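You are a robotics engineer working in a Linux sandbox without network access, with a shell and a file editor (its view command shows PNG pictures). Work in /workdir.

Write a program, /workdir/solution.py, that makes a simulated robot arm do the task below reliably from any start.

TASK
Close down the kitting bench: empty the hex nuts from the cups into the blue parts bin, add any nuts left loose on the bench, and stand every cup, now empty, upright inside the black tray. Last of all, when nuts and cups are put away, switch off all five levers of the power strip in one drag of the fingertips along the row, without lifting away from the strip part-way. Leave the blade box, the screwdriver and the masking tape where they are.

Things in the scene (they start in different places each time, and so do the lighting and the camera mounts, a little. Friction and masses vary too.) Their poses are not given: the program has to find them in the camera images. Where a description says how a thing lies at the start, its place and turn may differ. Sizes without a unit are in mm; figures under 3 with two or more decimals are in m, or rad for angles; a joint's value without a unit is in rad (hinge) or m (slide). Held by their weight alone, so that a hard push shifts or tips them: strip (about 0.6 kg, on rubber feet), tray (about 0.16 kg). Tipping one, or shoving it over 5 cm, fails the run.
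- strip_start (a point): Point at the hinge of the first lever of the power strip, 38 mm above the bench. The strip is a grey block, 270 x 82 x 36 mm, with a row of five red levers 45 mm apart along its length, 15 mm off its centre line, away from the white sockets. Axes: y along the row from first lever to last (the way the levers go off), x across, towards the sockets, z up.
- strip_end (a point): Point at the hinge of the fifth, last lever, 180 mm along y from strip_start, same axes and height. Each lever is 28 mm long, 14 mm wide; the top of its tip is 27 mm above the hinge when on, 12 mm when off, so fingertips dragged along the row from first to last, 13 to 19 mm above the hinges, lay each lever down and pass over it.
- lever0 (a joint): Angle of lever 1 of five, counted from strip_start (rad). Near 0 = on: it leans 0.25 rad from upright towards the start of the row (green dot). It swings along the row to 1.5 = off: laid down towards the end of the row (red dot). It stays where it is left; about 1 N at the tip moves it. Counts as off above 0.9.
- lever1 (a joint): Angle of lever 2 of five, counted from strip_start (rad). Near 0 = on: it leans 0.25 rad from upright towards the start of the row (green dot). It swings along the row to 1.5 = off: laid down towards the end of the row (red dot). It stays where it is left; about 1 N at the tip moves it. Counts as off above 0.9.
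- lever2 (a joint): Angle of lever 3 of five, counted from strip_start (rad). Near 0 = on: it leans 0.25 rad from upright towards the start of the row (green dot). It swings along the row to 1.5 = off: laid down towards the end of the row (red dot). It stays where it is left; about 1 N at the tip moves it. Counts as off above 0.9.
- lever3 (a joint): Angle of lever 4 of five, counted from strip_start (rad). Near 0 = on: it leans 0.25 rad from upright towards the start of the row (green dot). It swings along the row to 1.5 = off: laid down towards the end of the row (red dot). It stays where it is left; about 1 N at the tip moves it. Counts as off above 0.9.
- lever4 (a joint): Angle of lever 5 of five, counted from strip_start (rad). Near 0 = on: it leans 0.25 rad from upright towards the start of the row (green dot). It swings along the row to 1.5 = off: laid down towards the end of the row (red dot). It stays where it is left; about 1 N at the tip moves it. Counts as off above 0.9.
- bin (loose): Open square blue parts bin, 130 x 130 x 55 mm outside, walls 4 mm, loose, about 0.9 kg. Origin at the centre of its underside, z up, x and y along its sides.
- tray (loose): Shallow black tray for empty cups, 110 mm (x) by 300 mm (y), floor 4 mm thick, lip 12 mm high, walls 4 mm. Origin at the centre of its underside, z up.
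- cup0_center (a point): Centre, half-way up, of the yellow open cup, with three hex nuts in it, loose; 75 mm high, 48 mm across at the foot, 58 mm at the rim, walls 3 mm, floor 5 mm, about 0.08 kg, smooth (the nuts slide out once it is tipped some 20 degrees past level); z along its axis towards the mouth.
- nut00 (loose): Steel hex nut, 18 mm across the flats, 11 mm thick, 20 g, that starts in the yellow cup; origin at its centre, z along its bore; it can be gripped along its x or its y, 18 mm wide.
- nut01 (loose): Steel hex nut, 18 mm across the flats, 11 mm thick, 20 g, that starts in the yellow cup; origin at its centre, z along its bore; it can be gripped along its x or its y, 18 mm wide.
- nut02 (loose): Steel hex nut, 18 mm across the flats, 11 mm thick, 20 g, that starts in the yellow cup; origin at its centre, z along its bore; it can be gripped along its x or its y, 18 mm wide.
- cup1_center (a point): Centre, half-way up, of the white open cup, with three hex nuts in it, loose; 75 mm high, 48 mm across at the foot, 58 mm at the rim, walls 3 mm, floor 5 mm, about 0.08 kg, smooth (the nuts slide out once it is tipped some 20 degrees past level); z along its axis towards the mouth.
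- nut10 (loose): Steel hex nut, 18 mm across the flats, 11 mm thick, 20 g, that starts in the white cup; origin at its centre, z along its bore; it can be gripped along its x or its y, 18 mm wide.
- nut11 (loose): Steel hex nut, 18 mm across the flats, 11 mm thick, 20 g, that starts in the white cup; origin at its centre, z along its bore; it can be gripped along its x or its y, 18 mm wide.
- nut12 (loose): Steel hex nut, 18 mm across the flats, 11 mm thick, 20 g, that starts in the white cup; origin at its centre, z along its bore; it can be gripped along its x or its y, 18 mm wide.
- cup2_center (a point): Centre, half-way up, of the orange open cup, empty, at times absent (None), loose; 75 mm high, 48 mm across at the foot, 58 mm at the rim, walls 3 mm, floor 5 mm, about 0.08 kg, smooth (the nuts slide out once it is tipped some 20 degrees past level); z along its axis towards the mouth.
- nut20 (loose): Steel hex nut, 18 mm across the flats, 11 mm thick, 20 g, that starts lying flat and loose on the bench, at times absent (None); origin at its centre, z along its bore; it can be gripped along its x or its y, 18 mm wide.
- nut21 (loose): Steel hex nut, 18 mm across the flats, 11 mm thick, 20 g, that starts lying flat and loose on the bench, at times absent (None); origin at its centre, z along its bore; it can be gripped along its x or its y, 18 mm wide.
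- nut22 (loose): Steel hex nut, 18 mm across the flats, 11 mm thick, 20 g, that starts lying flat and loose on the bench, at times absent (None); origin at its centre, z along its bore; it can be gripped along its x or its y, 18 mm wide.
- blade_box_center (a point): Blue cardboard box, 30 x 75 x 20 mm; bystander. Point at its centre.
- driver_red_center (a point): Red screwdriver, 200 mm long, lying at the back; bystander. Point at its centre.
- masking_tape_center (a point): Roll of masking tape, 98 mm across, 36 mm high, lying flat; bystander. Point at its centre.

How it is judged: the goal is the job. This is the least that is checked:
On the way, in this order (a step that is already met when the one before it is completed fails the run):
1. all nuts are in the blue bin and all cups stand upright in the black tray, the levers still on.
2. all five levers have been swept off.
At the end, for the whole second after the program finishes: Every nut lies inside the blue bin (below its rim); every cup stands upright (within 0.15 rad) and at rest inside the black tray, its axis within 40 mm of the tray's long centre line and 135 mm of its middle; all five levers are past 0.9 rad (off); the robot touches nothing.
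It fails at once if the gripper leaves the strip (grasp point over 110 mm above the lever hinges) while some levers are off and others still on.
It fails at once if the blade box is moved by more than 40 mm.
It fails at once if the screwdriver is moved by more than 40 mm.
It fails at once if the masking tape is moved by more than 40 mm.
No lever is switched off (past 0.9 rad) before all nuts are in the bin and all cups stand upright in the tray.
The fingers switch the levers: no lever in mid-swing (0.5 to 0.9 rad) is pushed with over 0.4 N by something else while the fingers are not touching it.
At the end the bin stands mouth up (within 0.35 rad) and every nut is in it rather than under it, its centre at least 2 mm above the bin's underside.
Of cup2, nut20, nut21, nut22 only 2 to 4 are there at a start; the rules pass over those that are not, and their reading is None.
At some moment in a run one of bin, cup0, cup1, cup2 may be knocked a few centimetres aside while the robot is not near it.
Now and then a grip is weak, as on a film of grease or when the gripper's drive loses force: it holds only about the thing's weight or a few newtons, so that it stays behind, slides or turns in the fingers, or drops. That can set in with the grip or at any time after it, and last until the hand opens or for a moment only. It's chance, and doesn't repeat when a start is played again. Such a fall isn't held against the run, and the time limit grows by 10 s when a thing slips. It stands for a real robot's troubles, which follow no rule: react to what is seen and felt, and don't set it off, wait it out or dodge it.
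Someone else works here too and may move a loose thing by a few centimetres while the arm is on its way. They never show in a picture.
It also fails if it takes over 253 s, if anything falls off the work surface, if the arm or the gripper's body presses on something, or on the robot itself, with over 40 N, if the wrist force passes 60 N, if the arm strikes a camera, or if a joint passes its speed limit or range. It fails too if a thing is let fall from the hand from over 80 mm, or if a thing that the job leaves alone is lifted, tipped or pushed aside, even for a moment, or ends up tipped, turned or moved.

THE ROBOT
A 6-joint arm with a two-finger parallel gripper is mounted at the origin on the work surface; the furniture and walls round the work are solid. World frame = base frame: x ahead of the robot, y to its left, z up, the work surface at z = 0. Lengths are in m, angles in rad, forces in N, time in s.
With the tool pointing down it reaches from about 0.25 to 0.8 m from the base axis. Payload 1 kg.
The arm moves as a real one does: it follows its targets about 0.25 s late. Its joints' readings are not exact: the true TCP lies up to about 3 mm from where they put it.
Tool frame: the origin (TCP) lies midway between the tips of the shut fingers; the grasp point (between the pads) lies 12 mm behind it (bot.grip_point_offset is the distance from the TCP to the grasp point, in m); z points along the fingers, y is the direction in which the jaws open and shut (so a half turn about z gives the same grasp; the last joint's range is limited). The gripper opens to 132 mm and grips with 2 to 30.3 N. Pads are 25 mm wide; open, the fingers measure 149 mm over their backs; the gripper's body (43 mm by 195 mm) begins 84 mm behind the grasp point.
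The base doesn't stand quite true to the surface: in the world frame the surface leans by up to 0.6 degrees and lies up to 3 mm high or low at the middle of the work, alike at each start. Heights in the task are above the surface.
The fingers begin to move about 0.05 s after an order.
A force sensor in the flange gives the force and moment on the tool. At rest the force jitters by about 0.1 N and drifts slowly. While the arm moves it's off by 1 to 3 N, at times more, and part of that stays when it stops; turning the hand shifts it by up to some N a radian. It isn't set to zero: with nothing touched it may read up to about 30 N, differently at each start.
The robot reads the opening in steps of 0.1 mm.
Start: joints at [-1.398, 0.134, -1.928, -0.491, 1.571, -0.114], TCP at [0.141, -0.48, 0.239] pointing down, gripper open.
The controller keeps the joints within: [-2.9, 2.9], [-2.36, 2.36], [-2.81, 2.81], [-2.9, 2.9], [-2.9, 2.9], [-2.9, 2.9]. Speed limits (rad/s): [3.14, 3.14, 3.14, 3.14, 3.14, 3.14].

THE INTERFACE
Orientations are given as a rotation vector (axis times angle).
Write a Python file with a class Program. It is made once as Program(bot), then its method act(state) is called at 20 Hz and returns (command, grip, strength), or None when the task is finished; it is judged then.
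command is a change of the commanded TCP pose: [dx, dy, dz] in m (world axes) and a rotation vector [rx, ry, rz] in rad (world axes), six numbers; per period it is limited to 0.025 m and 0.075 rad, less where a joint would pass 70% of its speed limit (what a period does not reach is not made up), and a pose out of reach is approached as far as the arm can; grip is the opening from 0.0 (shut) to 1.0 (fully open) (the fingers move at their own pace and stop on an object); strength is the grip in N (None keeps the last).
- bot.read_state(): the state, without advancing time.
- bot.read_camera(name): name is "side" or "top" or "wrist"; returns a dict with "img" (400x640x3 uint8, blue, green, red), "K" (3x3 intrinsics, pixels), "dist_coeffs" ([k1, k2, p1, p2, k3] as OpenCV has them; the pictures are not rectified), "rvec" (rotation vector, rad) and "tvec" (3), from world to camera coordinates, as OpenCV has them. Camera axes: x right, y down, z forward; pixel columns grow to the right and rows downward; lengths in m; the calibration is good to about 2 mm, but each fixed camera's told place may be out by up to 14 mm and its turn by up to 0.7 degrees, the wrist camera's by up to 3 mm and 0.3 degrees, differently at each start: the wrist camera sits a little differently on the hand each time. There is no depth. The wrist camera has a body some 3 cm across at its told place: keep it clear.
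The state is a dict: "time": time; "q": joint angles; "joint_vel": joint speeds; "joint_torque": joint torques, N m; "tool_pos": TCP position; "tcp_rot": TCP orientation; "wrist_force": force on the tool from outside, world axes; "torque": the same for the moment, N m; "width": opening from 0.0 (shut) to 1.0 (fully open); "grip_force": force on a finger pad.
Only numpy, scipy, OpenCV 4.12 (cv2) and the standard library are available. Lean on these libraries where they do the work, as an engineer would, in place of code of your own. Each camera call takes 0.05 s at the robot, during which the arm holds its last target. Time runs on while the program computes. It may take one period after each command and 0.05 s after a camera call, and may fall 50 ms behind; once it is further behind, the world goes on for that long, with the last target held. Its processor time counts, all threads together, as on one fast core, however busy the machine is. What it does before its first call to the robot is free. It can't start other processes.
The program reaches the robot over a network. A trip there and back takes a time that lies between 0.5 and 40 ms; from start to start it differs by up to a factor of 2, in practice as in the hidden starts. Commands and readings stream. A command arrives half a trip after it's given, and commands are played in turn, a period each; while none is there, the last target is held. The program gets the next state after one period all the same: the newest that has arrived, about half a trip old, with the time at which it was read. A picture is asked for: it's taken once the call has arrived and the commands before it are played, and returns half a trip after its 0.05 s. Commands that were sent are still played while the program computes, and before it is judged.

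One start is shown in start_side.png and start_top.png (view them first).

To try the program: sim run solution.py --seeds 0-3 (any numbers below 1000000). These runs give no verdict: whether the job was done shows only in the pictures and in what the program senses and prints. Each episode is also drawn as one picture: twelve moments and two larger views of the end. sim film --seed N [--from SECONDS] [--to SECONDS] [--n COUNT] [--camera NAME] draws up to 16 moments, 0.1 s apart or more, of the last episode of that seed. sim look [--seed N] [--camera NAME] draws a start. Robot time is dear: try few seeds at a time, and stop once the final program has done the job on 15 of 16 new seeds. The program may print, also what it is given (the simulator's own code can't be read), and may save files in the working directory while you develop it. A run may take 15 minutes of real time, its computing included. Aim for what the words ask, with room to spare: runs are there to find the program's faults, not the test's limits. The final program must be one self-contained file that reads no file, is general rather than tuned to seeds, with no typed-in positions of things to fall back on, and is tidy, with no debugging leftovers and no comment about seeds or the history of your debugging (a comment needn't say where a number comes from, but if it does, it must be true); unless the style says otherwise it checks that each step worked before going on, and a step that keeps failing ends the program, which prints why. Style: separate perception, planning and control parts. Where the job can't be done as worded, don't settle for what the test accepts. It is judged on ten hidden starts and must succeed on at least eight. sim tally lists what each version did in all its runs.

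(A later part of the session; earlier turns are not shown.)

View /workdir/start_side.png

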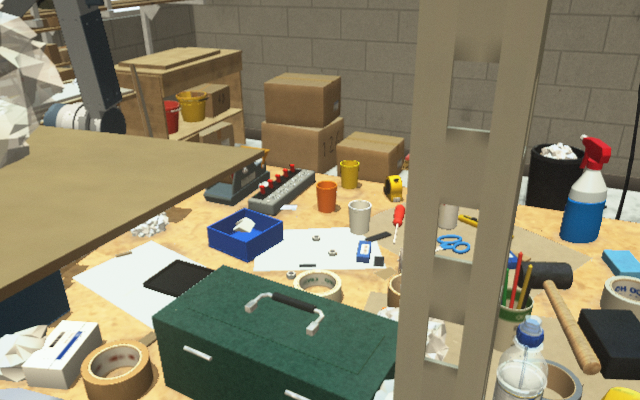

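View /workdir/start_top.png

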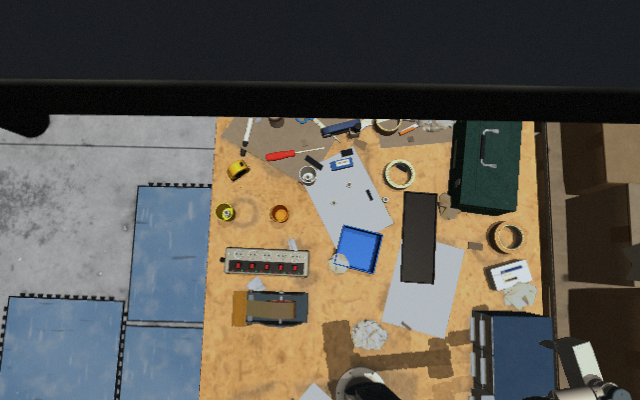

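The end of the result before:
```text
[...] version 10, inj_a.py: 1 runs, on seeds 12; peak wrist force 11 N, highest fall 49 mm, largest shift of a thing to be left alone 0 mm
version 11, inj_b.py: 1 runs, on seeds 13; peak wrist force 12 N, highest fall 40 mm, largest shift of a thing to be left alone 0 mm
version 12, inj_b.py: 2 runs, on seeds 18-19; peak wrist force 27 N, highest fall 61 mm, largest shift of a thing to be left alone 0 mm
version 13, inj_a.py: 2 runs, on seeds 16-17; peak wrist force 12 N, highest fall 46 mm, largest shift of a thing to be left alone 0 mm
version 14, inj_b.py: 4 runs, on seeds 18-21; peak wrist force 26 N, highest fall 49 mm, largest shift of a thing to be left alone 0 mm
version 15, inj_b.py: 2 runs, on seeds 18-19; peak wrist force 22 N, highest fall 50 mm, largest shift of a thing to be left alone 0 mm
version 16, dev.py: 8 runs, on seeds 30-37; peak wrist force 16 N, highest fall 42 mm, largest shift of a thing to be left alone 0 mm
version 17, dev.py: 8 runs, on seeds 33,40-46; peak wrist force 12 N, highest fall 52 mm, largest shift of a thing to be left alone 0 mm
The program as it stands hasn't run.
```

```bash
cd /workdir && sed -n 620,1160p solution.py
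```

```bash
cd /workdir && sed -n 1160,1707p solution.py
```

```text
def nut_score(view, places, floor=0.0):
    """Evidence of a round, dark, neutral bore with brighter steel all round it."""
    around = heading(np.arange(16) * np.pi / 8)
    tops = np.c_[places, np.full(len(places), floor + NUT_THICKNESS)][:, None]
    image = view.sample("image", tops + np.vstack([0.003 * around, 0.0072 * around]))
    bore, steel = (np.sort(level, axis=1)[:, :2].mean(1) for level in np.split(image.mean(2), 2, axis=1))
    mean = image.mean(1)
    neutral = ramp(np.ptp(mean, axis=1) / mean.max(1), 0.42, 0.3)
    roundness = view.edges(tops + 0.0053 * around, 0.001 * np.cross(UP, around), 0.6)[0].mean(1)
    return np.nan_to_num(roundness * neutral * ramp(steel / bore, 1.03, 1.35))


def find_nuts(view, least, near=None, reach=0.06, floor=0.0):
    """Nuts lying flat, best first."""
    places = search_area(0.002, near, reach)
    points = np.c_[places, np.full(len(places), floor + NUT_THICKNESS)].reshape(len(np.unique(places[:, 0])), -1, 3)
    level = np.nan_to_num(view.sample("brightness", points), nan=0.01)
    dark = cv2.blur(level, (3, 3)) < 0.85 * cv2.blur(level, (9, 9))
    places = places[dark.ravel()]
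    if not len(places):
        return []
    values = evaluate(lambda g: nut_score(view, g, floor), places)
    nuts = []
    for start in peaks(places, np.where(values > 0.7 * least, values, -np.inf), 60, 0.012):
        best, value = climb(lambda g: nut_score(view, g, floor), start, [0.001, 0.001], 2, 30)
        if value > least:
            nuts.append(Nut(np.r_[best, floor + NUT_THICKNESS / 2], value))
    return sorted(nuts, key=lambda nut: -nut.score)


def nut_yaw(view, nut):
    """Direction across a pair of flats, from the hexagon's outline."""
    yaws = np.arange(0, np.pi / 3, np.pi / 60)
    normals = np.repeat(heading(yaws[:, None] + np.arange(6) * np.pi / 3), 3, axis=1)
    along = np.cross(UP, normals)
    points = (nut.centre + UP * NUT_THICKNESS / 2 + normals * NUT_FLATS / 2
              + along * np.tile([-0.003, 0.0, 0.003], 6)[:, None])
    return yaws[pooled([view.edges(points, 0.001 * along, 0.8)[0]]).argmax()]


def in_the_open(scene, point, margin=0.0):
    """Whether a point is clear of the bin, the strip with its cable gland, the cups and the solid bystanders."""
    return not (scene.bin.covers(point, margin) or scene.strip.covers(point, margin + 0.003)
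                or np.linalg.norm(scene.strip.local(point)[:2] - [0.0, 0.148]) < 0.025
                or any(box.covers(point, margin) for box in scene.bystanders if not box.round)
                or any(np.linalg.norm((cup.centre - point)[:2]) < 0.03 for cup in scene.cups.values()))


def survey_nuts(views, scene):
    """Nuts outside the bin that are seen plainly or in two views, and the colours of cups with a nut inside."""
    sightings = sorted((nut for view in views for nut in find_nuts(view, 0.3)), key=lambda nut: -nut.score)
    nuts = []
    for nut in sightings:
        support = sum(np.linalg.norm(nut.centre - other.centre) < 0.007 for other in sightings)
        if ((nut.score > 0.6 or nut.score > 0.4 and support >= 2) and in_the_open(scene, nut.centre, 0.003)
                and all(np.linalg.norm(nut.centre - other.centre) > 0.014 for other in nuts)):
            nuts.append(nut)
    filled = {cup.colour for cup in scene.cups.values() for nut in sightings
              if cup.upright and nut.score > 0.55 and np.linalg.norm((cup.centre - nut.centre)[:2]) < 0.02}
    return nuts, filled


# =============================================================================
# Planning: kinematics, clearances, grasps and paths (arrays of 4 x 4 tool poses)
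# =============================================================================
def forward(q):
    """Tool poses for joint angles (N, 6)."""
    swing = turn(2, q[:, 0])
    upper, fore, link = (swing @ turn(1, a) for a in (q[:, 1], q[:, 1] - q[:, 2], q[:, 1] - q[:, 2] + q[:, 3]))
    rotation = link @ turn(2, q[:, 4]) @ turn(1, -q[:, 5]) @ np.array([[0, -1, 0], [0, 0, -1], [1, 0, 0]])
    return pose(SHOULDER_HEIGHT * UP + SIDE_OFFSET * swing[..., 1] + UPPER_ARM * upper[..., 2]
                + FOREARM * fore[..., 2] + WRIST_LINK * link[..., 2] + TOOL_LENGTH * rotation[..., 2], rotation)


def inverse(tools, spare=True):
    """Elbow-up joint angles for tool poses (..., 4, 4); NaN where the arm cannot go, or not with room to spare."""
    x, y, z, position = (tools[..., :3, k] for k in range(4))
    wrist = position - TOOL_LENGTH * z
    with np.errstate(invalid="ignore"):
        q1 = np.arctan2(wrist[..., 1], wrist[..., 0]) - np.arcsin(SIDE_OFFSET / np.hypot(wrist[..., 0], wrist[..., 1]))
        ahead = heading(q1)
        q5 = np.arccos(np.clip(-(z * np.cross(UP, ahead)).sum(-1), -1, 1))
        pitch = np.pi / 2 + np.arctan2(-(z * ahead).sum(-1), -z[..., 2])
        link = np.sin(pitch)[..., None] * ahead + np.cos(pitch)[..., None] * UP
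        q6 = np.arctan2(-(link * y).sum(-1), (link * x).sum(-1))
        end = wrist - WRIST_LINK * link - SHOULDER_HEIGHT * UP
        out, high = (end * ahead).sum(-1), end[..., 2]
        bend = np.arccos((out ** 2 + high ** 2 - UPPER_ARM ** 2 - FOREARM ** 2) / (2 * UPPER_ARM * FOREARM))
        q2 = np.arctan2(out, high) - np.arctan2(FOREARM * np.sin(bend), UPPER_ARM + FOREARM * np.cos(bend))
        q = np.stack([q1, q2, -bend, pitch - q2 - bend, q5, q6], -1)
        fine = (np.abs(q) < JOINT_LIMITS - (0.15 if spare else 0.03)).all(-1) & (bend > (0.55 if spare else 0.2))
        if spare:       # the hand keeps away from the forearm and from the wrist's singularity
            fine &= (q5 > 0.35) & (q[..., 3] > -2.3) & (q[..., 3] < 1.4)
    return np.where(fine[..., None], q, np.nan)


def hand_spheres(opening):
    """Rows of (x, y, z, radius) in the tool frame: the fingers, and the rest of the hand."""
    fingers = np.array([[x, side * (opening / 2 + radius), -depth, radius]
                        for depth, radius in zip((0.004, 0.013, 0.024, 0.036, 0.05, 0.065, 0.08),
                                                 (0.004, 0.0045, 0.005, 0.0055, 0.006, 0.0065, 0.007))
                        for x in (radius - 0.0125, 0.0, 0.0125 - radius) for side in (-1, 1)])
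    slides = grid([-0.008, 0.008], np.outer([-1, 1], opening / 2 + np.array([0.01, 0.028])).ravel(), [-0.094], [0.008])
    body = grid([-0.016, 0.016], np.linspace(-0.092, 0.092, 9), [-0.102, -0.165], [0.006])
    return fingers, np.vstack([slides, body, [*CAMERA_IN_TOOL, 0.022], [0.0, 0.0, -TOOL_LENGTH, 0.055]])


def cup_spheres(cup_in_tool):
    ring = heading(np.arange(10) * np.pi / 5)
    points = np.vstack([(CUP_RADIUS + CUP_TAPER * h - 0.003) * ring + h * UP for h in (-0.0345, 0.0, 0.0345)])
    return np.c_[apply(cup_in_tool, points), np.full(len(points), 0.003)]


class Obstacles:
    """The scene as boxes and cylinders, for measuring how much room the robot has."""

    def __init__(self, scene, without=None):
        self.solids = []
        for box in (scene.bin, scene.tray):
            half = np.array(box.size) / 2
            for axis, side in grid([0, 1], [-1, 1]):
                across = np.eye(3)[axis] * (half[axis] - WALL / 2)
                self._add(box.frame, side * across + half[2] * UP, half - across)
        for box in (scene.strip, *scene.bystanders):
            self._add(box.frame, box.size[2] / 2 * UP, np.array(box.size) / 2, box.round)
        self._add(scene.strip.frame, HINGES[2], [0.012, 0.105, 0.032])
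        for xs, ys, height in KEEP_OUT:
            self._add(np.eye(4), [np.mean(xs), np.mean(ys), 0.0], [np.ptp(xs) / 2, np.ptp(ys) / 2, height])
        for cup in scene.cups.values():
            if cup.colour != without:
                self._add(cup.frame, np.zeros(3), [CUP_RIM_RADIUS, CUP_RIM_RADIUS, CUP_HEIGHT / 2], True)

    def _add(self, frame, centre, half, is_round=False):
        self.solids.append((np.linalg.inv(frame @ pose(centre)).astype(np.float32), np.float32(half), is_round))

    def distance(self, points):
        """Distance of world points from the nearest thing, negative inside one."""
        flat = np.ascontiguousarray(points.reshape(-1, 3).T, np.float32)
        nearest = np.full(flat.shape[1], np.inf, np.float32)
        for into, half, is_round in self.solids:
            local = np.abs(into[:3, :3] @ flat + into[:3, 3:])
            if is_round:
                local[0], local[1] = np.hypot(local[0], local[1]), 0.0
            gap = local - half[:, None]
            nearest = np.minimum(nearest, np.sqrt((np.maximum(gap, 0) ** 2).sum(0)) + np.minimum(gap.max(0), 0))
        return nearest.reshape(points.shape[:-1])

    def room(self, tools, opening, held=None, spare=True):
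        """Least clearance of fingers, hand, wrist and a held cup at each pose; -1 if out of reach."""
        q = inverse(tools, spare)
        reachable = np.isfinite(q).all(-1)
        room = np.full(reachable.shape, -1.0)
        if not reachable.any():
            return room
        tools, q = tools[reachable], q[reachable]
        fingers, hand = hand_spheres(opening)
        if held is not None:
            fingers = np.vstack([fingers, cup_spheres(held)])
        pitch = (q[:, 1] - q[:, 2] + q[:, 3])[:, None]
        ahead = heading(q[:, 0])
        link = np.sin(pitch) * ahead + np.cos(pitch) * UP
        wrist = tools[:, :3, 3] - TOOL_LENGTH * tools[:, :3, 2]
        joint = wrist - WRIST_LINK * link
        arm = np.stack([(wrist + joint) / 2, joint, joint - 0.09 * np.cross(UP, ahead)], 1)
        bulk = np.concatenate([apply(tools, hand[:, :3]), arm], 1)
        bulk_room = np.minimum(self.distance(bulk), bulk[..., 2] - 0.045) - np.r_[hand[:, 3], [0.055] * 3] - 0.003
        finger_room = self.distance(apply(tools, fingers[:, :3])) - fingers[:, 3]
        room[reachable] = np.minimum(bulk_room.min(-1), finger_room.min(-1))
        return room


def shifted(tool, offset):
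    return pose(offset) @ tool


def backed_off(tool, distance):
    return tool @ pose([0.0, 0.0, -distance])


def straight(start, end, count=12):
    share = np.linspace(0.0, 1.0, count)
    rotations = Slerp([0, 1], Rotation.from_matrix([start[:3, :3], end[:3, :3]]))(share)
    return pose(start[:3, 3] + share[:, None] * (end[:3, 3] - start[:3, 3]), rotations.as_matrix())


def effort(start, q):
    """Roughly the time that the joints need to go from one posture to others; inf if out of reach."""
    return np.nan_to_num((np.abs(q - start) * [1.4, 1.4, 1.0, 0.8, 0.8, 0.7]).max(-1), nan=np.inf)


def crowding(room, wanted=0.012):
    """Cost of having less room than wanted."""
    return np.where(room > 0.001, 4.0 * (1.0 - np.minimum(room, wanted) / wanted) ** 2, np.inf)


def smooth_joints(path):
    return bool(np.isfinite(inverse(path[6:])).all() and np.abs(np.diff(inverse(path, False), axis=0)).max() < 0.6)


def transit(obstacles, start, goal, opening):
    """Legs that take the hand to a pose, joint by joint, rising first if things are in the way."""
    for lift in (0.0, 0.03, 0.06, 0.1, 0.15, 0.2):
        level = min(start[2, 3], goal[2, 3]) + lift
        first, last = (shifted(tool, UP * max(level - tool[2, 3], 0.0)) for tool in (start, goal))
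        ends = inverse(np.stack([first, last]), spare=False)
        if np.isfinite(ends).all():
            across = forward(np.linspace(*ends, 30))
            if obstacles is None:
                return [across]
            room = obstacles.room(across, opening, spare=False)
            if room.min() >= min(0.015, room[0] - 0.001, room[-1] - 0.001):
                return [straight(start, first), across, straight(last, goal)]
    raise Failure("no free way for the hand")


# ---- cups -------------------------------------------------------------------
CUP_GRIP_HEIGHT = 0.010         # of the grasp point, above the cup's centre
GOOD_SLANT = np.radians(56)
SLANT_RANGE = np.radians([46, 69])      # from which a cup can be both poured and stood up
CUP_OPENING = 0.086
CUP_STANDOFF = 0.09
CARRY_HEIGHT = 0.09             # of the cup's foot
POUR_TILT = np.radians(124)
AZIMUTHS = np.arange(-np.pi, np.pi, np.pi / 12)


class NoRoom(Failure):
    """The fingers do not fit round a thing."""


def cup_grip(slant):
    """The tool in the frame of a cup that it grips from the side, slanted from the cup's axis."""
    return pose(CUP_GRIP_HEIGHT * UP, pointing_down(0.0, -slant)) @ pose([0.0, 0.0, GRASP_DEPTH])


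def held_frame(tool, cup):
    """The cup's frame in the tool's, its x pointing away from the hand."""
    axis = tool[:3, :3].T @ cup.axis
    side = unit(np.array([0.0, -1.0, 0.0]) + axis * axis[1])
    centre = apply(np.linalg.inv(tool), cup.centre[None])[0]
    return pose(centre, np.stack([np.cross(side, axis), side, axis], 1))


def plan_cup_grasp(scene, cup, q_now):
    """A grasp across the cup: the tool pose and the opening.

    Slanted by some 55 degrees it can both stand the cup up and tip it over without the hand reaching the bench.
    """
    slants = np.radians([56, 50, 42] if cup.upright else [56, 50, 62, 67, 80, 90, 105, 120, 135, 150])
    options = grid(slants, np.arange(-np.pi, np.pi, np.pi / 24))
    tools = cup.frame @ pose(np.zeros(3), turn(2, options[:, 1])) @ cup_grip(options[:, 0])
    if not cup.upright:
        tools = backed_off(tools, 0.004)
    from_above = tools[:, 2, 2] < -0.45
    tools, slants = tools[from_above], options[from_above, 0]
    obstacles = Obstacles(scene, without=cup.colour)
    q = inverse(tools)
    onward = inverse(pose([*scene.bin.xy, 0.13], turn(2, -1.3)) @ cup_grip(GOOD_SLANT))
    costs = 0.4 * effort(q_now, q) + effort(onward, q) + np.minimum(6.0 * np.abs(slants - GOOD_SLANT), 2.0)
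    costs += 3.0 * ((slants < SLANT_RANGE[0]) | (slants > SLANT_RANGE[1])) + 6.0 * np.abs(tools[:, 2, 1])
    ways = np.stack([backed_off(tools, d) for d in (0.0, 0.015, 0.03, 0.06, CUP_STANDOFF)], 1)
    closing = np.min([obstacles.room(tools, width) for width in (0.056, 0.07)], 0)
    lowest = apply(tools, hand_spheres(0.07)[0][:, :3])[..., 2].min(1)
    best = (np.inf, None, None)
    for opening, penalty in ((CUP_OPENING, 0.0), (0.07, 1.5), (0.062, 3.0)):
        shuts = (closing if opening > 0.07 else obstacles.room(tools, 0.056)) > 0.0
        room = np.where(shuts & (lowest > 0.012), obstacles.room(ways, opening).min(1), -1.0)
        cost = costs + penalty + crowding(room, 0.015)
        if cost.min() < best[0]:
            best = (cost.min(), tools[cost.argmin()], opening)
        if best[0] < 3.0:
            break
    if best[1] is None:
        raise NoRoom("no room to grasp it")
    return best[1:]


def plan_cup_drag(scene, cup):
    """For a cup lying against a wall: the pose that puts the shut fingertips in its mouth, and the way to pull."""
    obstacles = Obstacles(scene, without=cup.colour)
    side = unit(np.cross(UP, cup.axis))
    frame = pose(cup.centre, np.stack([np.cross(side, cup.axis), side, cup.axis], 1))
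    slants = np.radians([50, 55, 60, 65, 70])
    corners = pose(np.outer(CUP_HEIGHT / 2 - 0.019 / np.tan(slants), UP), pointing_down(0.0, -slants))
    tools = frame @ corners @ pose([0.0125, 0.0, 0.0])
    room = obstacles.room(np.stack([backed_off(tools, d) for d in (0.0, 0.03, CUP_STANDOFF)], 1), 0.0).min(1)
    if abs(cup.axis[2]) > 0.4 or room.max() < 0.002:
        raise Failure("no room to grasp it or to pull it clear")
    beside = cup.centre + np.outer([0.03, -0.03], side)
    return tools[np.argmax(room > 0.002)], 0.038 * (side, -side)[obstacles.distance(beside).argmax()]


def slant_of(held):
    """Angle from the way the hand leaves the cup to the cup's axis, positive towards the camera."""
    return np.arctan2(held[0, 2], -held[2, 2])


def cup_yaw(frame):
    return np.arctan2(-frame[0, 1], frame[1, 1])


def carry(obstacles, start, goal, held, opening):
    """Path that takes a held cup from one pose to another, mouth up if it is so at both; None if there is none."""
    first, last = start @ held, goal @ held
    yaws = cup_yaw(first), cup_yaw(last)
    share = np.linspace(0.0, 1.0, 30)
    swing = (yaws[1] - yaws[0] + np.pi) % (2 * np.pi) - np.pi
    leans = [turn(2, -yaw) @ frame[:3, :3] for yaw, frame in zip(yaws, (first, last))]
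    line = straight(pose(first[:3, 3], leans[0]), pose(last[:3, 3], leans[1]), len(share))
    bulge = np.sqrt(np.abs(np.sin(np.pi * share)))
    for total in (swing, swing - np.copysign(2 * np.pi, swing)):
        for arch, lean in ((0.0, 0.0), (0.03, 0.0), (0.03, 0.6), (0.1, 0.7)):
            cups = pose(line[:, :3, 3] + arch * bulge[:, None] * UP,
                        turn(2, yaws[0] + total * share) @ turn(1, lean * bulge) @ line[:, :3, :3])
            path = cups @ np.linalg.inv(held)
            if smooth_joints(path):
                room = obstacles.room(path, opening, held, spare=False)
                if room.min() > min(0.006, room[0] - 0.001):
                    return path
    return None


def over_levers(strip, start, ends):
    """Share of each straight way that leads over the strip, where a falling cup could switch a lever."""
    points = start + np.linspace(0, 1, 12)[:, None] * (ends - start)[:, None]
    local = apply(np.linalg.inv(strip.frame), points)
    return ((np.abs(local[..., 0] + 0.015) < 0.055) & (np.abs(local[..., 1]) < 0.14)).mean(1)


def best_carry(scene, obstacles, start, goals, costs, held, opening):
    """The cheapest of the goals to which the cup can be carried: its index and the path."""
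    costs = (costs + effort(inverse(start, False), inverse(goals))
             + 2.0 * over_levers(scene.strip, (start @ held)[:3, 3], (goals @ held)[:, :3, 3]))
    for index in np.argsort(costs)[:16]:
        path = carry(obstacles, start, goals[index], held, opening) if np.isfinite(costs[index]) else None
        if path is not None:
            return index, path
    raise Failure("no way to carry the cup")


def pour_path(parts_bin, azimuth, lift, held, count=25):
    """Tip the cup away from the hand, bringing its lip down to just above the bin's rim, short of its middle."""
    tilt = np.linspace(0.35, POUR_TILT, count)
    lip = np.array([CUP_RIM_RADIUS, 0.0, CUP_HEIGHT / 2])
    rotation = turn(2, azimuth) @ turn(1, tilt)
    foot_below_lip = CUP_HEIGHT * np.cos(tilt) - (CUP_RIM_RADIUS - CUP_FOOT_RADIUS) * np.sin(tilt)
    lowest = BIN_SIZE[2] + np.interp(tilt, [0.35, 1.5, 1.9], [CARRY_HEIGHT - BIN_SIZE[2], 0.014 + lift / 2, 0.005 + lift])
    short = np.interp(tilt, [0.35, 1.1, 1.6, POUR_TILT], [0.085, 0.045, 0.035, 0.026])
    lips = np.r_[parts_bin.xy, 0.0] - short[:, None] * heading(azimuth)
    lips[:, 2] = lowest + np.maximum(foot_below_lip, 0.0)
    return pose(lips - rotation @ lip, rotation) @ np.linalg.inv(held)


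def plan_pour(scene, obstacles, tool, held, opening):
    """The side from which to pour, and the way to where the pouring begins."""
    options = grid(AZIMUTHS, [0.0, 0.015])
    paths = np.stack([pour_path(scene.bin, *option, held, 9) for option in options])
    q = inverse(paths)
    costs = (crowding(obstacles.room(paths, opening, held).min(1), 0.01) + 60.0 * options[:, 1] + 2.0 * np.nan_to_num(q[..., 4].max(1) - 2.4).clip(0)
             + effort(0.0, np.abs(np.diff(q, axis=1)).max(1) * 8))
    index, way = best_carry(scene, obstacles, tool, paths[:, 0], costs, held, opening)
    return options[index], way


def plan_tray_view(scene, obstacles, tool, held, opening):
    """The way to a pose beside the tray from which the camera sees it past the held cup."""
    azimuths = scene.tray.yaw + grid([-np.pi / 2, np.pi / 2], np.linspace(-0.5, 0.5, 5)).sum(1)
    centres = np.r_[scene.tray.xy, CARRY_HEIGHT + 0.05] - 0.125 * heading(azimuths)
    goals = pose(centres, turn(2, azimuths) @ turn(1, slant_of(held) - 0.65)) @ np.linalg.inv(held)
    costs = crowding(obstacles.room(goals, opening, held)) + 2.0 * np.abs(np.cos(azimuths - scene.tray.yaw))
    return best_carry(scene, obstacles, tool, goals, costs, held, opening)[1]


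def plan_set_down(scene, obstacles, tool, held, opening, spots, spot_costs, floor):
    """Choose a spot and a side from which to put the cup there: the pose, the way to above it, and the opening.

    The cup is stood upright if the grip allows that, and else laid on its side.
    """
    slant = slant_of(held)
    tilt = 0.0 if -0.75 < slant < SLANT_RANGE[1] else np.copysign(np.pi / 2 - CUP_TAPER, slant)
    height = floor + (CUP_RADIUS if tilt else CUP_HEIGHT / 2)
    options = grid(np.arange(len(spots)), AZIMUTHS)
    index = options[:, 0].astype(int)
    tools = pose(np.c_[spots[index], np.full(len(index), height)],
                 turn(2, options[:, 1]) @ turn(1, tilt)) @ np.linalg.inv(held)
    above = shifted(tools, UP * (CARRY_HEIGHT - floor))
    leaving = np.stack([backed_off(tools, d) for d in (0.0, 0.03, 0.06, CUP_STANDOFF)], 1)
    openings = np.array([0.078, 0.066])
    costs = np.stack([crowding(obstacles.room(leaving, width).min(1), 0.014) for width in openings]) + [[0.0], [0.7]]
    total = costs.min(0) + crowding(obstacles.room(above, opening, held), 0.006) + spot_costs[index]
    if tilt:
        total += 1.5 * np.abs(np.sin(options[:, 1] - 0.5 - np.pi / 2))      # lying so that it is easy to pick up
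    best, way = best_carry(scene, obstacles, tool, above, total, held, opening)
    return tools[best], way, openings[costs[:, best].argmin()]


def tray_spots(scene, colour):
    """Free spots along the middle of the tray, and their costs.

    The ends are filled first, and of them the one nearer the base: the hand swings out over the other when it pours.
    """
    places = grid(np.linspace(-0.108, 0.108, 55), [-0.012, 0.0, 0.012], [0.0])
    spots = apply(scene.tray.frame, places)[:, :2]
    gaps = np.min([np.full(len(spots), 0.2)] + [np.linalg.norm(spots - cup.centre[:2], axis=1)
                                                for cup in scene.cups.values()
                                                if cup.colour != colour and scene.tray.covers(cup.centre, 0.03)], 0)
    costs = 10.0 * np.linalg.norm(spots, axis=1) - 40.0 * gaps + 40.0 * np.abs(places[:, 1])
    best = np.array(peaks(np.c_[spots, costs], np.where(gaps > 0.065, -costs, -np.inf), 8, 0.01))
    if not len(best):
        raise Failure("no free spot in the tray")
    return best[:, :2], best[:, 2]


def bench_spots(scene, obstacles, near):
    """Free spots on the bench close to a point."""
    spots = grid(np.arange(WORK_X[0] + 0.1, WORK_X[1] - 0.1, 0.02), np.arange(WORK_Y[0] + 0.1, WORK_Y[1] - 0.08, 0.02))
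    spots = np.vstack([spots, near[:2]])
    spots = spots[[scene.floor(np.r_[spot, 0.0]) == 0.0 for spot in spots]]
    room = obstacles.distance(np.c_[spots, np.full(len(spots), 0.004)])
    for nut in scene.nuts:
        room = np.minimum(room, np.linalg.norm(spots - nut.centre[:2], axis=1) - 0.005)
    costs = np.where(room > 0.045, 12.0 * np.linalg.norm(spots - near[:2], axis=1) - 40 * np.minimum(room, 0.07), np.inf)
    best = np.array(peaks(np.c_[spots, costs], -costs, 5, 0.04))
    if not len(best):
        raise Failure("no free spot on the bench")
    return best[:, :2], best[:, 2]


# ---- nuts and levers --------------------------------------------------------
HOVER = 0.105                   # TCP height that clears everything in the work area
NUT_CARRY_HEIGHT = 0.075
ROW_END = HINGES[-1, 1] + 0.028  # along the strip: the fingers are clear of the outer levers here
DRAG_HEIGHT = 0.015             # of the fingertips above the hinges


def looking_at(point, height, yaw=None):
    """Tool pose, pointing down, that has a point in the open part of the wrist picture."""
    yaw = np.arctan2(point[1], point[0]) / 2 if yaw is None else yaw
    return pose(np.r_[point[:2], height] - 0.035 * heading(yaw), pointing_down(yaw))


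def plan_nut_grasp(scene, nut, q_now):
    """Fingers straight down on two opposite flats, where they have most room."""
    options = grid(nut.yaw + np.arange(0, 2 * np.pi, np.pi / 3),
                   [0.0, -0.2, 0.2, -0.5, 0.5], [0.0, -0.004, 0.004, -0.008, 0.008])
    rotations = pointing_down(options[:, 0] + options[:, 1] + np.pi / 2)
    tools = pose(np.r_[nut.centre[:2], scene.floor(nut.centre) + 0.007] + options[:, 2:] * rotations[..., 0], rotations)
    obstacles = Obstacles(scene)
    best = (np.inf, None, None)
    for opening, penalty in ((0.04, 0.0), (0.03, 1.2)):
        room = obstacles.room(np.stack([shifted(tools, UP * h) for h in (0.0, 0.04, 0.08)], 1), opening).min(1)
        tips = apply(tools, hand_spheres(opening)[0][:6, :3])
        for other in scene.nuts:
            if np.linalg.norm(other.centre - nut.centre) > 0.012:
                room = np.minimum(room, np.linalg.norm((tips - other.centre)[..., :2], axis=-1).min(1) - 0.014)
        cost = (crowding(room) + 0.6 * effort(q_now, inverse(tools)) + penalty
                + 4.0 * np.abs(options[:, 1]) + 150.0 * np.abs(options[:, 2]))
        if cost.min() < best[0]:
            best = (cost.min(), tools[cost.argmin()], opening)
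    if best[1] is None:
        raise Failure("no room to grasp a nut")
    return best[1:]


def plan_nut_carry(scene, tool, opening):
    """Legs that take a held nut to above the middle of the bin, as low as things allow."""
    goal = pose([*scene.bin.xy, NUT_CARRY_HEIGHT], tool[:3, :3])
    if not np.isfinite(inverse(goal)).all():
        goal[:3, :3] = pointing_down(0.0)
    return transit(Obstacles(scene), tool, goal, opening)


def on_lever_row(strip, along, height):
    """Tool pose over the row of levers, the pads' width across it and the camera away from the base."""
    yaw = strip.yaw if heading(strip.yaw)[:2] @ strip.xy > 0 else strip.yaw + np.pi
    return pose(apply(strip.frame, np.array([[HINGES[0, 0], along, height]]))[0], pointing_down(yaw))


def viewing_levers(strip, height):
    tool = on_lever_row(strip, 0.0, height)
    return shifted(tool, -0.04 * tool[:3, 0])


# =============================================================================
# Control: generators that yield one command per period
# =============================================================================
GRIP_FORCE = 25.0


class Dropped(Failure):
    """What was held has left the fingers."""


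class Blocked(Failure):
    """The hand met something, at the given pose."""

    def __init__(self, tool):
        super().__init__("the hand met something")
        self.tool = tool


class Arm:
    def __init__(self, bot):
        self.bot = bot
        self.state = bot.read_state()
        self.target = self.tool             # the commanded pose, the sum of the commands given
        self.opening = FULL_OPENING
        self.least_width = None             # while a thing is held, the width under which it is gone
        self.white = None

    @property
    def tool(self):
        return pose(self.state["tool_pos"], Rotation.from_rotvec(self.state["tcp_rot"]).as_matrix())

    @property
    def width(self):
        return self.state["width"] * FULL_OPENING

    @property
    def force(self):
        return np.array(self.state["wrist_force"])

    @property
    def joints(self):
        return np.array(self.state["q"])

    @property
    def holding(self):
        return self.least_width is not None

    @property
    def weak(self):
        return self.state["grip_force"] < 0.6 * GRIP_FORCE

    def picture(self):
        shot = self.bot.read_camera("wrist")
        if self.white is None:
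            self.white = paper_white(shot)
        return View(shot, self.tool, self.width, self.white)

    def look(self):
```

```text
    def look(self):
        return self.picture().hide_fingers()

    def step(self, target=None):
        target = self.target if target is None else target
        command = np.r_[target[:3, 3] - self.target[:3, 3],
                        Rotation.from_matrix(target[:3, :3] @ self.target[:3, :3].T).as_rotvec()]
        self.target = target
        yield command, self.opening / FULL_OPENING, GRIP_FORCE
        if self.holding and self.width < self.least_width:
            self.least_width = None
            raise Dropped("it dropped from the fingers")

    def wait(self, seconds):
        for _ in range(round(seconds / PERIOD)):
            yield from self.step()

    def settle(self, speed=0.03):
        """Wait until the joints have caught up with the commands."""
        yield from self.wait(0.2)
        for _ in range(20):
            if np.abs(self.state["joint_vel"]).max() < speed:
                break
            yield from self.step()
        if np.linalg.norm(self.tool[:3, 3] - self.target[:3, 3]) > 0.015:
            self.target = self.tool         # the controller has cut a command short

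    def follow(self, path, speed=0.4, turning=1.2, force_limit=25.0, until=None):
        """Play a path as far as it is in reach, or until a condition holds; on meeting something, go back and fail."""
        q = inverse(path, spare=False)
        reached = np.logical_and.accumulate(np.isfinite(q[:, 0]) | (np.arange(len(path)) == 0))
        path, q = path[reached], q[reached]
        if len(path) < 2:
            return
        rotations = Rotation.from_matrix(path[:, :3, :3])
        needs = np.maximum.reduce([np.linalg.norm(np.diff(path[:, :3, 3], axis=0), axis=1) / speed,
                                   (rotations[1:] * rotations[:-1].inv()).magnitude() / turning,
                                   np.nan_to_num(np.abs(np.diff(q, axis=0))).max(1) / 1.7])
        if needs.sum() < 1e-3:
            return
        times = np.r_[0.0, np.cumsum(needs + 1e-6)]
        cruise = np.ones(int(np.ceil(times[-1] / PERIOD)))
        pace = np.convolve(cruise, np.hanning(min(len(cruise) + 6, 11))[1:-1])
        when = np.minimum(np.cumsum(pace) / pace.sum(), 1.0) * times[-1]
        targets = pose(np.stack([np.interp(when, times, path[:, k, 3]) for k in range(3)], 1),
                       Slerp(times, rotations)(when).as_matrix())
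        forces = [self.force]
        for count, target in enumerate(targets):
            yield from self.step(target)
            forces.append(self.force)
            if np.linalg.norm(forces[-1] - forces[max(len(forces) - 8, 0)]) > force_limit:
                blocked = Blocked(self.tool)
                for earlier in targets[max(count - 14, 0):count][::-1]:
                    yield from self.step(earlier)
                raise blocked
            if until and until():
                return

    def line(self, goal, speed=0.3, force_limit=25.0):
        yield from self.follow(straight(self.target, goal), speed, force_limit=force_limit)

    def rise(self, height):
        yield from self.line(shifted(self.target, UP * max(height - self.target[2, 3], 0.0)), 0.25)

    def set_fingers(self, opening):
        self.opening, self.least_width = opening, None
        for _ in range(20):
            yield from self.step()
            if abs(self.width - opening) < 0.002:
                break

    def grasp(self, narrowest, widest):
        """Shut the fingers on something of the expected width; a grip that feels weak is taken afresh."""
        opening = self.opening
        for _ in range(3):
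            while self.opening > 0.0:
                self.opening = self.opening - 0.005 if self.opening > narrowest else 0.0
                yield from self.step()
            widths = []
            while len(widths) < 25 and (len(widths) < 5 or np.ptp(widths[-4:]) > 0.00025):
                yield from self.step()
                widths.append(self.width)
            if not narrowest < self.width < widest:
                raise Failure(f"the fingers shut to {1000 * self.width:.0f} mm")
            if not self.weak:
                self.least_width = narrowest
                return
            yield from self.set_fingers(opening)
        raise Failure("the grip stays weak")

    def touch_down(self, depth, speed=0.004, force=2.5):
        """Creep down until something is felt and stop just clear of it; returns the TCP's height there, or None."""
        yield from self.settle()
        forces = [self.force[2]]
        for _ in range(round(depth / speed / PERIOD)):
            yield from self.step(shifted(self.target, -UP * speed * PERIOD))
            if self.force[2] - np.median(forces[-10:]) > force:
                height = self.tool[2, 3]
                yield from self.step(shifted(self.target, UP * (height + 0.0015 - self.target[2, 3])))
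                return height
            forces.append(self.force[2])
        return None


# =============================================================================
# The job
# =============================================================================
# TCP places and openings for the pictures that together cover the work area
SURVEY_STOPS = ((0.44, -0.15, FULL_OPENING), (0.60, -0.03, 0.0), (0.60, 0.28, 0.0), (0.45, 0.27, FULL_OPENING))
SURVEY_HEIGHT = 0.28
ATTEMPTS = 5


class Job:
    def __init__(self, arm):
        self.arm, self.scene = arm, Scene()
        self.empty = {"orange"}             # colours of the cups that hold no nuts
        self.in_hand = None                 # colour of the held cup
        self.held = None                    # its frame in the tool's
        self.in_the_way = None              # colour of a cup in the tray that must make room for another
        self.misses = []                    # places where what looked like a nut was none from close by
        self.hinge_heights = {}             # as felt, by place along the strip
        self.things_moved, self.failures = 0, Counter()

    def say(self, text):
        print(f"{self.arm.state['time']:6.1f} s  {text}")

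    def run(self):
        try:
            yield from self.arm.rise(SURVEY_HEIGHT + 0.02)
            yield from self.put_away()
            yield from self.switch_off()
            yield from self.put_away()
            self.say("done")
        except Failure as why:
            self.say(f"stopped: {why}")
        yield from self.arm.wait(0.3)

    def attempt(self, name, step):
        """Run a step; after a failure get clear and return False, but give up on one that keeps failing."""
        try:
            yield from step
            return True
        except Failure as why:
            self.say(f"{name}: {why}")
            self.failures[name] += 1
            yield from self.get_clear()
            if self.failures[name] >= ATTEMPTS:
                raise Failure(f"{name} keeps failing: {why}") from why
            return False

    def persist(self, name, make_step):
        while not (yield from self.attempt(name, make_step())):
            pass

    def get_clear(self):
        """Put down what is held, and withdraw the hand."""
        arm = self.arm
        try:
            if arm.holding and self.in_hand:
                yield from self.put_cup_on_bench()
            elif arm.holding:
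                yield from arm.line(shifted(arm.target, UP * min(NUT_CARRY_HEIGHT - 0.01 - arm.target[2, 3], 0.0)))
        except Dropped:
            pass
        self.in_hand = None
        yield from arm.set_fingers(min(arm.width + 0.012, FULL_OPENING))
        if arm.target[2, 3] < 0.08 and arm.target[2, 2] < -0.5:
            yield from arm.line(backed_off(arm.target, 0.06), 0.15)
        yield from arm.rise(0.18)

    def go(self, goal, opening):
        """Take the empty hand to a pose clear of things."""
        arm = self.arm
        obstacles = Obstacles(self.scene) if self.scene.bin else None
        arm.opening = opening
        for leg in transit(obstacles, arm.target, goal, max(opening, arm.width)):
            yield from arm.follow(leg)

    def view_from(self, goal, opening):
        yield from self.go(goal, opening)
        yield from self.arm.settle()
        return self.arm.look()

    # ---- looking ------------------------------------------------------------
    def survey(self):
        """Look over the whole work area and find everything in it."""
        scene, views = self.scene, []
        for x, y, opening in SURVEY_STOPS[::-1 if self.arm.target[1, 3] > 0.15 else 1]:
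            views.append((yield from self.view_from(pose([x, y, SURVEY_HEIGHT], pointing_down(0.0)), opening)))
        found = find_bin(views), find_tray(views, scene.tray) or scene.tray, scene.strip or find_strip(views)
        for name, box in zip(("bin", "tray", "strip"), found):
            if box is None:
                raise Failure(f"cannot find the {name}")
        scene.bin, scene.tray, scene.strip = found
        scene.bystanders = scene.bystanders or find_bystanders(views, scene.bin)
        for colour in ("yellow", "white", "orange"):
            cup = find_cup(views, colour, scene.cups.get(colour))
            if cup:
                scene.cups[colour] = cup
            elif colour in scene.cups or colour != "orange":
                raise Failure(f"cannot find the {colour} cup")
        nuts, filled = survey_nuts(views, scene)
        self.empty -= filled
        scene.nuts = [nut for nut in nuts if (2 if nut.score > NUT_CLEAR else 1)
                      > sum(np.linalg.norm((nut.centre - miss)[:2]) < 0.01 for miss in self.misses)]
        self.say(f"seen: cups {', '.join(scene.cups)}; {len(scene.nuts)} loose nuts")

    def refresh(self, view):
        """Update the bin and the standing cups where a view shows them; tells how far the most moved one has gone."""
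        scene, moves = self.scene, [0.0]
        parts_bin = view.overlooks(np.r_[scene.bin.xy, BIN_SIZE[2]]) and find_bin([view], scene.bin.xy)
        if parts_bin:
            moves.append(np.linalg.norm(parts_bin.xy - scene.bin.xy))
            scene.bin = parts_bin
        for colour, cup in scene.cups.items():
            if cup.upright and colour != self.in_hand and view.overlooks(cup.centre):
                seen = find_upright_cup([view], colour, cup.centre, scene.floor(cup.centre))
                if seen and seen.score > CUP_CLEAR and np.linalg.norm(seen.centre - cup.centre) > 0.008:
                    moves.append(np.linalg.norm(seen.centre - cup.centre))
                    scene.cups[colour] = seen
        return max(moves)

    def is_put_away(self, cup):
        along, across, height = np.abs(self.scene.tray.local(cup.centre))
        return cup.colour in self.empty and cup.upright and along < 0.13 and across < 0.034 and height < 0.05

    def put_away(self):
        """Work until a fresh survey finds nothing left to do."""
        scene = self.scene
        for _ in range(3 * ATTEMPTS):
            yield from self.persist("survey", self.survey)
            cups = [cup for cup in scene.cups.values() if not self.is_put_away(cup) or cup.colour == self.in_the_way]
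            cups.sort(key=lambda cup: (self.failures[f"{cup.colour} cup"] // 2, cup.colour != self.in_the_way,
                                       cup.upright, cup.colour in self.empty, -cup.centre[1]))
            steps = [(f"{cup.colour} cup", self.clear_cup(cup.colour)) for cup in cups]
            steps += [("loose nut", self.clear_nut(nut)) for nut in scene.nuts]
            moved, failures = self.things_moved, self.failures.total()
            for name, step in steps:
                if not (yield from self.attempt(name, step)):
                    break
            if (moved, failures) == (self.things_moved, self.failures.total()):
                return
        raise Failure("things do not stay put away")

    # ---- cups ---------------------------------------------------------------
    def clear_cup(self, colour):
        try:
            yield from self.pick_cup(colour)
        except NoRoom:
            yield from self.drag_cup(colour)
            raise
        slant = slant_of(self.held)
        if slant > SLANT_RANGE[1] or slant < SLANT_RANGE[0] and colour not in self.empty:
            raise Failure("it could only be grasped awkwardly, and needs a new grasp")
        if colour not in self.empty:
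            yield from self.pour()
        yield from self.put_cup_in_tray()

    def relocate_cup(self, view, cup):
        if cup.upright:
            found = find_upright_cup([view], cup.colour, cup.centre, self.scene.floor(cup.centre))
        else:
            found = refit_fallen_cup([view], cup)
        if found is None or found.score < CUP_SEEN:
            raise Failure("it is not where it was")
        self.scene.cups[cup.colour] = found
        return found

    def pick_cup(self, colour):
        arm, scene = self.arm, self.scene
        for look in range(4):
            before = scene.cups[colour]
            grasp, opening = plan_cup_grasp(scene, before, arm.joints)
            view = yield from self.view_from(backed_off(grasp, CUP_STANDOFF), opening)
            cup = self.relocate_cup(view, before)
            moved = np.linalg.norm(cup.centre - before.centre) + 0.05 * np.linalg.norm(cup.axis - before.axis)
            if max(moved, 0.0 if look else self.refresh(view)) < 0.012:
                grasp = shifted(grasp, cup.centre - before.centre)
                break
        else:
            raise Failure("it does not keep still")
        yield from arm.line(backed_off(grasp, 0.06), 0.2)
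        try:
            yield from arm.line(grasp, 0.12 if cup.upright else 0.03, force_limit=7.0)
        except Blocked as blocked:
            short = np.linalg.norm((blocked.tool - grasp)[:3, 3]) + 0.003
            if short > 0.016:       # the pads would not reach the cup's widest line
                raise
            yield from arm.line(backed_off(grasp, short), 0.03, force_limit=7.0)
        yield from arm.settle(0.05)
        yield from arm.grasp(0.04, 0.063)
        self.in_hand, self.held = colour, held_frame(arm.tool, cup)
        yield from arm.line(shifted(arm.target, UP * (CARRY_HEIGHT + CUP_HEIGHT / 2 - cup.centre[2])), 0.2)
        yield from self.check_grip()

    def drag_cup(self, colour):
        """Pull a lying cup by its mouth to where the fingers fit round it."""
        arm, scene = self.arm, self.scene
        hook, _ = plan_cup_drag(scene, scene.cups[colour])
        view = yield from self.view_from(backed_off(hook, CUP_STANDOFF), 0.04)
        self.refresh(view)
        hook, pull = plan_cup_drag(scene, self.relocate_cup(view, scene.cups[colour]))
        yield from arm.set_fingers(0.0)
        yield from arm.line(backed_off(hook, 0.05), 0.15)
        yield from arm.line(hook, 0.03, force_limit=5.0)
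        yield from arm.line(shifted(hook, pull), 0.03, force_limit=7.0)
        yield from arm.line(shifted(hook, 0.8 * pull), 0.05)
        yield from arm.line(backed_off(arm.target, 0.07), 0.1)

    def see_held_cup(self):
        """Measure how the cup sits in the fingers; returns the rest of the view, and whether the cup has slipped."""
        arm = self.arm
        yield from arm.settle()
        view, frame = arm.picture(), arm.tool @ self.held
        cup = find_held_cup(view, Cup(self.in_hand, frame[:3, 3], frame[:3, 2]))
        slid, turned = np.linalg.norm(cup.centre - frame[:3, 3]), np.arccos(min(cup.axis @ frame[:3, 2], 1.0))
        seen = cup.score > 0.18
        if seen and (cup.score > 0.45 or slid > 0.009 or turned > 0.15):
            self.held = held_frame(arm.tool, cup)
            self.held[1, 3] = 0.0           # the fingers centre it
        self.scene.cups[self.in_hand] = cup
        return view.hide_cup(cup).hide_fingers(), not seen or slid > 0.014 or turned > 0.25

    def check_grip(self):
        view, slipped = yield from self.see_held_cup()
        if slipped or self.arm.weak:
            raise Failure("it has slipped in the fingers" if slipped else "the grip has gone weak")
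        return view

    def pour(self):
        arm, scene = self.arm, self.scene
        for look in range(4):
            side, way = plan_pour(scene, Obstacles(scene, self.in_hand), arm.target, self.held, arm.width)
            yield from arm.follow(way, 0.3)
            view = yield from self.check_grip()
            before, parts_bin = scene.bin, find_bin([view], scene.bin.xy)
            if parts_bin is None:
                raise Failure("the bin is not where it was")
            moved, scene.bin = 0.0 if look else self.refresh(view), parts_bin
            if max(moved, np.linalg.norm(parts_bin.xy - before.xy)) < 0.012:
                break
        else:
            raise Failure("the bin does not keep still")
        path = pour_path(scene.bin, *side, self.held)
        for leg, turning in ((np.concatenate([[arm.target], path[1:14]]), 1.1), (path[13:], 0.7)):
            if not arm.weak:
                yield from arm.follow(leg, 0.25, turning, until=lambda: arm.weak)
        finished = np.allclose(arm.target, path[-1], atol=1e-4)
        yield from arm.wait(0.3 * finished)
        _, slipped = yield from self.see_held_cup()
        if finished and (arm.tool @ self.held)[2, 2] < np.cos(POUR_TILT - 0.15):
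            self.empty.add(self.in_hand)
            self.say(f"{self.in_hand} cup is poured out")
        if slipped or not finished:
            yield from self.unwind_over_bin(side[0])
            raise Failure("it slipped while being poured")
        yield from arm.follow(path[::-1])
        if self.in_hand not in self.empty:
            raise Failure("it was not tipped far enough")

    def unwind_over_bin(self, azimuth):
        """Bring the hand back upright with the cup above the bin, where whatever falls out belongs."""
        arm = self.arm
        centre = pose([*self.scene.bin.xy, BIN_SIZE[2] + 0.068], pointing_down(azimuth, -0.2))
        yield from arm.line(shifted(arm.target, 0.015 * UP), 0.1)
        yield from arm.follow(straight(backed_off(arm.target, GRASP_DEPTH), centre) @ pose(GRASP_DEPTH * UP), 0.1, 0.8)

    def put_cup_in_tray(self):
        arm, scene, colour = self.arm, self.scene, self.in_hand
        yield from arm.follow(plan_tray_view(scene, Obstacles(scene, colour), arm.target, self.held, arm.width), 0.3)
        view, _ = yield from self.see_held_cup()
        tray = find_tray([view], scene.tray)
        if tray and np.linalg.norm(tray.xy - scene.tray.xy) > 0.016:
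            scene.tray = tray
        self.refresh(view)
        if not 0.0 < slant_of(self.held) < SLANT_RANGE[1]:
            raise Failure("it has turned in the fingers")
        try:
            spots = tray_spots(scene, colour)
            plan_set_down(scene, Obstacles(scene, colour), arm.target, self.held, arm.width, *spots, WALL)
        except Failure:
            others = [cup for cup in scene.cups.values() if cup.colour != colour and self.is_put_away(cup)]
            if others:
                self.in_the_way = min(others, key=lambda cup: abs(scene.tray.local(cup.centre)[0])).colour
            raise
        yield from self.set_down(*spots, WALL)
        self.in_the_way = None
        yield from arm.settle()
        cup = self.relocate_cup(arm.look(), scene.cups[colour])
        if not self.is_put_away(cup):
            raise Failure("it does not stand in the tray")
        self.things_moved += 1
        self.say(f"{colour} cup stands in the tray")

    def put_cup_on_bench(self):
        arm, scene = self.arm, self.scene
        centre = (arm.target @ self.held)[:3, 3]
        yield from arm.line(shifted(arm.target, UP * max(CARRY_HEIGHT + CUP_HEIGHT / 2 - centre[2], 0.0)), 0.15)
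        view, _ = yield from self.see_held_cup()
        self.refresh(view)
        yield from self.set_down(*bench_spots(scene, Obstacles(scene, self.in_hand), centre), 0.0)

    def set_down(self, spots, costs, floor):
        """Lower the held cup on to one of the spots until it is felt to rest there, let go and back off."""
        arm, scene, colour = self.arm, self.scene, self.in_hand
        for _ in range(3):
            planned = self.held
            goal, way, opening = plan_set_down(scene, Obstacles(scene, colour), arm.target, planned, arm.width,
                                               spots, costs, floor)
            yield from arm.follow(way, 0.3)
            yield from self.see_held_cup()
            if abs(slant_of(self.held) - slant_of(planned)) < 0.15:
                break
        rest = goal @ planned
        goal = rest @ np.linalg.inv(self.held) if abs(slant_of(self.held) - slant_of(planned)) < 0.15 else goal
        yield from arm.line(shifted(goal, UP * 0.007), 0.14, force_limit=7.0)
        yield from arm.touch_down(0.017, 0.007)
        yield from arm.set_fingers(opening)
        scene.cups[colour], self.in_hand = Cup(colour, rest[:3, 3], rest[:3, 2]), None
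        yield from arm.line(backed_off(arm.target, CUP_STANDOFF), 0.2)

    # ---- nuts ---------------------------------------------------------------
    def relocate_nut(self, view, nut):
        """Find a nut again from close by; returns how far it is from where it was thought to be, or None."""
        scene = self.scene
        others = [other for other in scene.nuts if other is not nut]
        found = [seen for seen in find_nuts(view, 0.3, nut.centre, 0.06, scene.floor(nut.centre))
                 if in_the_open(scene, seen.centre)
                 and (seen.score > 0.5 or np.linalg.norm((seen.centre - nut.centre)[:2]) < 0.008)
                 and all(np.linalg.norm((seen.centre - other.centre)[:2]) > 0.01 for other in others)]
        if not found:
            return None
        seen = max(found, key=lambda seen: seen.score - 3.0 * np.linalg.norm(seen.centre - nut.centre))
        moved = (seen.centre - nut.centre) * [1.0, 1.0, 0.0]
        nut.centre, nut.yaw, nut.score = seen.centre, nut_yaw(view, seen), seen.score
        return moved

    def clear_nut(self, nut):
        scene = self.scene
        view = yield from self.view_from(looking_at(nut.centre, HOVER), 0.04)
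        self.refresh(view)
        if self.relocate_nut(view, nut) is None:
            self.misses.append(nut.centre)
            scene.nuts = [other for other in scene.nuts if other is not nut]
            if nut.score > NUT_CLEAR:
                raise Failure("it is not where it was")
            self.say("what looked like a nut is only a mark on the bench")
            return
        yield from self.pick_nut(nut)
        scene.nuts = [other for other in scene.nuts if other is not nut]
        yield from self.put_nut_in_bin()

    def pick_nut(self, nut):
        arm, scene = self.arm, self.scene
        for _ in range(3):
            grasp, opening = plan_nut_grasp(scene, nut, arm.joints)
            yield from self.go(shifted(grasp, UP * (HOVER - grasp[2, 3])), opening)
            yield from arm.line(shifted(grasp, UP * 0.035), 0.2)
            yield from arm.settle()
            moved = self.relocate_nut(arm.look(), nut)
            if moved is None or np.linalg.norm(moved) < 0.006:
                grasp = grasp if moved is None else shifted(grasp, moved)
                break
            yield from arm.rise(HOVER)
        else:
            raise Failure("it does not keep still")
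        floor = scene.floor(nut.centre)
        yield from arm.line(shifted(grasp, UP * (floor + NUT_THICKNESS + 0.005 - grasp[2, 3])), 0.08)
        height = yield from arm.touch_down(0.025, 0.005)
        if height is None or height > floor + 0.007:
            raise Failure("the fingertips did not come down on the bench")
        try:
            yield from arm.grasp(0.009, 0.027)
        except Failure:
            if arm.width < 0.003:
                self.misses.append(nut.centre)
            raise

    def put_nut_in_bin(self):
        arm, scene = self.arm, self.scene
        yield from arm.rise(NUT_CARRY_HEIGHT)
        for _ in range(2):
            for leg in plan_nut_carry(scene, arm.target, arm.width):
                yield from arm.follow(leg, 0.3)
            yield from arm.settle(0.06)
            parts_bin = find_bin([arm.look()], scene.bin.xy)
            if parts_bin is None:
                raise Failure("the bin is not where it was")
            moved, scene.bin = np.linalg.norm(parts_bin.xy - scene.bin.xy), parts_bin
            if moved < 0.012:
                break
        yield from arm.line(shifted(arm.target, UP * (0.048 - arm.target[2, 3])), 0.12, force_limit=7.0)
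        yield from arm.settle(0.08)
        yield from arm.set_fingers(0.04)
        yield from arm.rise(HOVER)
        self.things_moved += 1
        self.say("a loose nut is in the bin")

    # ---- levers -------------------------------------------------------------
    def feel_strip(self):
        """Find the strip from close by and feel its top at both ends, finishing before the first lever."""
        arm, scene = self.arm, self.scene
        view = yield from self.view_from(viewing_levers(scene.strip, 0.15), 0.0)
        scene.strip = find_strip([view], scene.strip) or scene.strip
        for along in (ROW_END, -ROW_END):
            yield from arm.rise(HOVER - 0.01)
            yield from self.go(on_lever_row(scene.strip, along, HOVER - 0.01), 0.0)
            yield from arm.settle(0.08)
            yield from arm.line(on_lever_row(scene.strip, along, STRIP_SIZE[2] + 0.011), 0.12, force_limit=8.0)
            top = yield from arm.touch_down(0.019)
            if top is None or abs(top - STRIP_SIZE[2]) > 0.009:
                raise Failure("its top was not felt where it should be")
            self.hinge_heights[along] = top - STRIP_SIZE[2] + HINGES[0, 2]

    def switch_off(self):
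        """Drag the shut fingertips along the row; the hand stays low until all levers are seen to be off."""
        arm = self.arm
        yield from self.persist("strip", self.feel_strip)
        strip = self.scene.strip
        for height in (DRAG_HEIGHT, DRAG_HEIGHT - 0.002):
            yield from arm.line(on_lever_row(strip, -ROW_END, self.hinge_heights[-ROW_END] + height), 0.05)
            yield from arm.settle()
            yield from arm.line(on_lever_row(strip, ROW_END + 0.004, self.hinge_heights[ROW_END] + height), 0.06,
                                force_limit=15.0)
            yield from arm.settle()
            yield from arm.rise(HOVER)
            yield from arm.line(viewing_levers(strip, HOVER))
            yield from arm.settle()
            off = levers_off(arm.look(), strip)
            if off.all():
                self.say("all five levers are off")
                return
            self.say(f"{np.count_nonzero(~off)} levers are still on")
            yield from arm.line(on_lever_row(strip, -ROW_END, HOVER))
            yield from arm.settle()
        raise Failure("the levers do not all go off")


class Program:
    def __init__(self, bot):
        self.arm = Arm(bot)
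        self.job = Job(self.arm)
        self.commands = self.job.run()

    def act(self, state):
        self.arm.state = state
        return next(self.commands, None)
```

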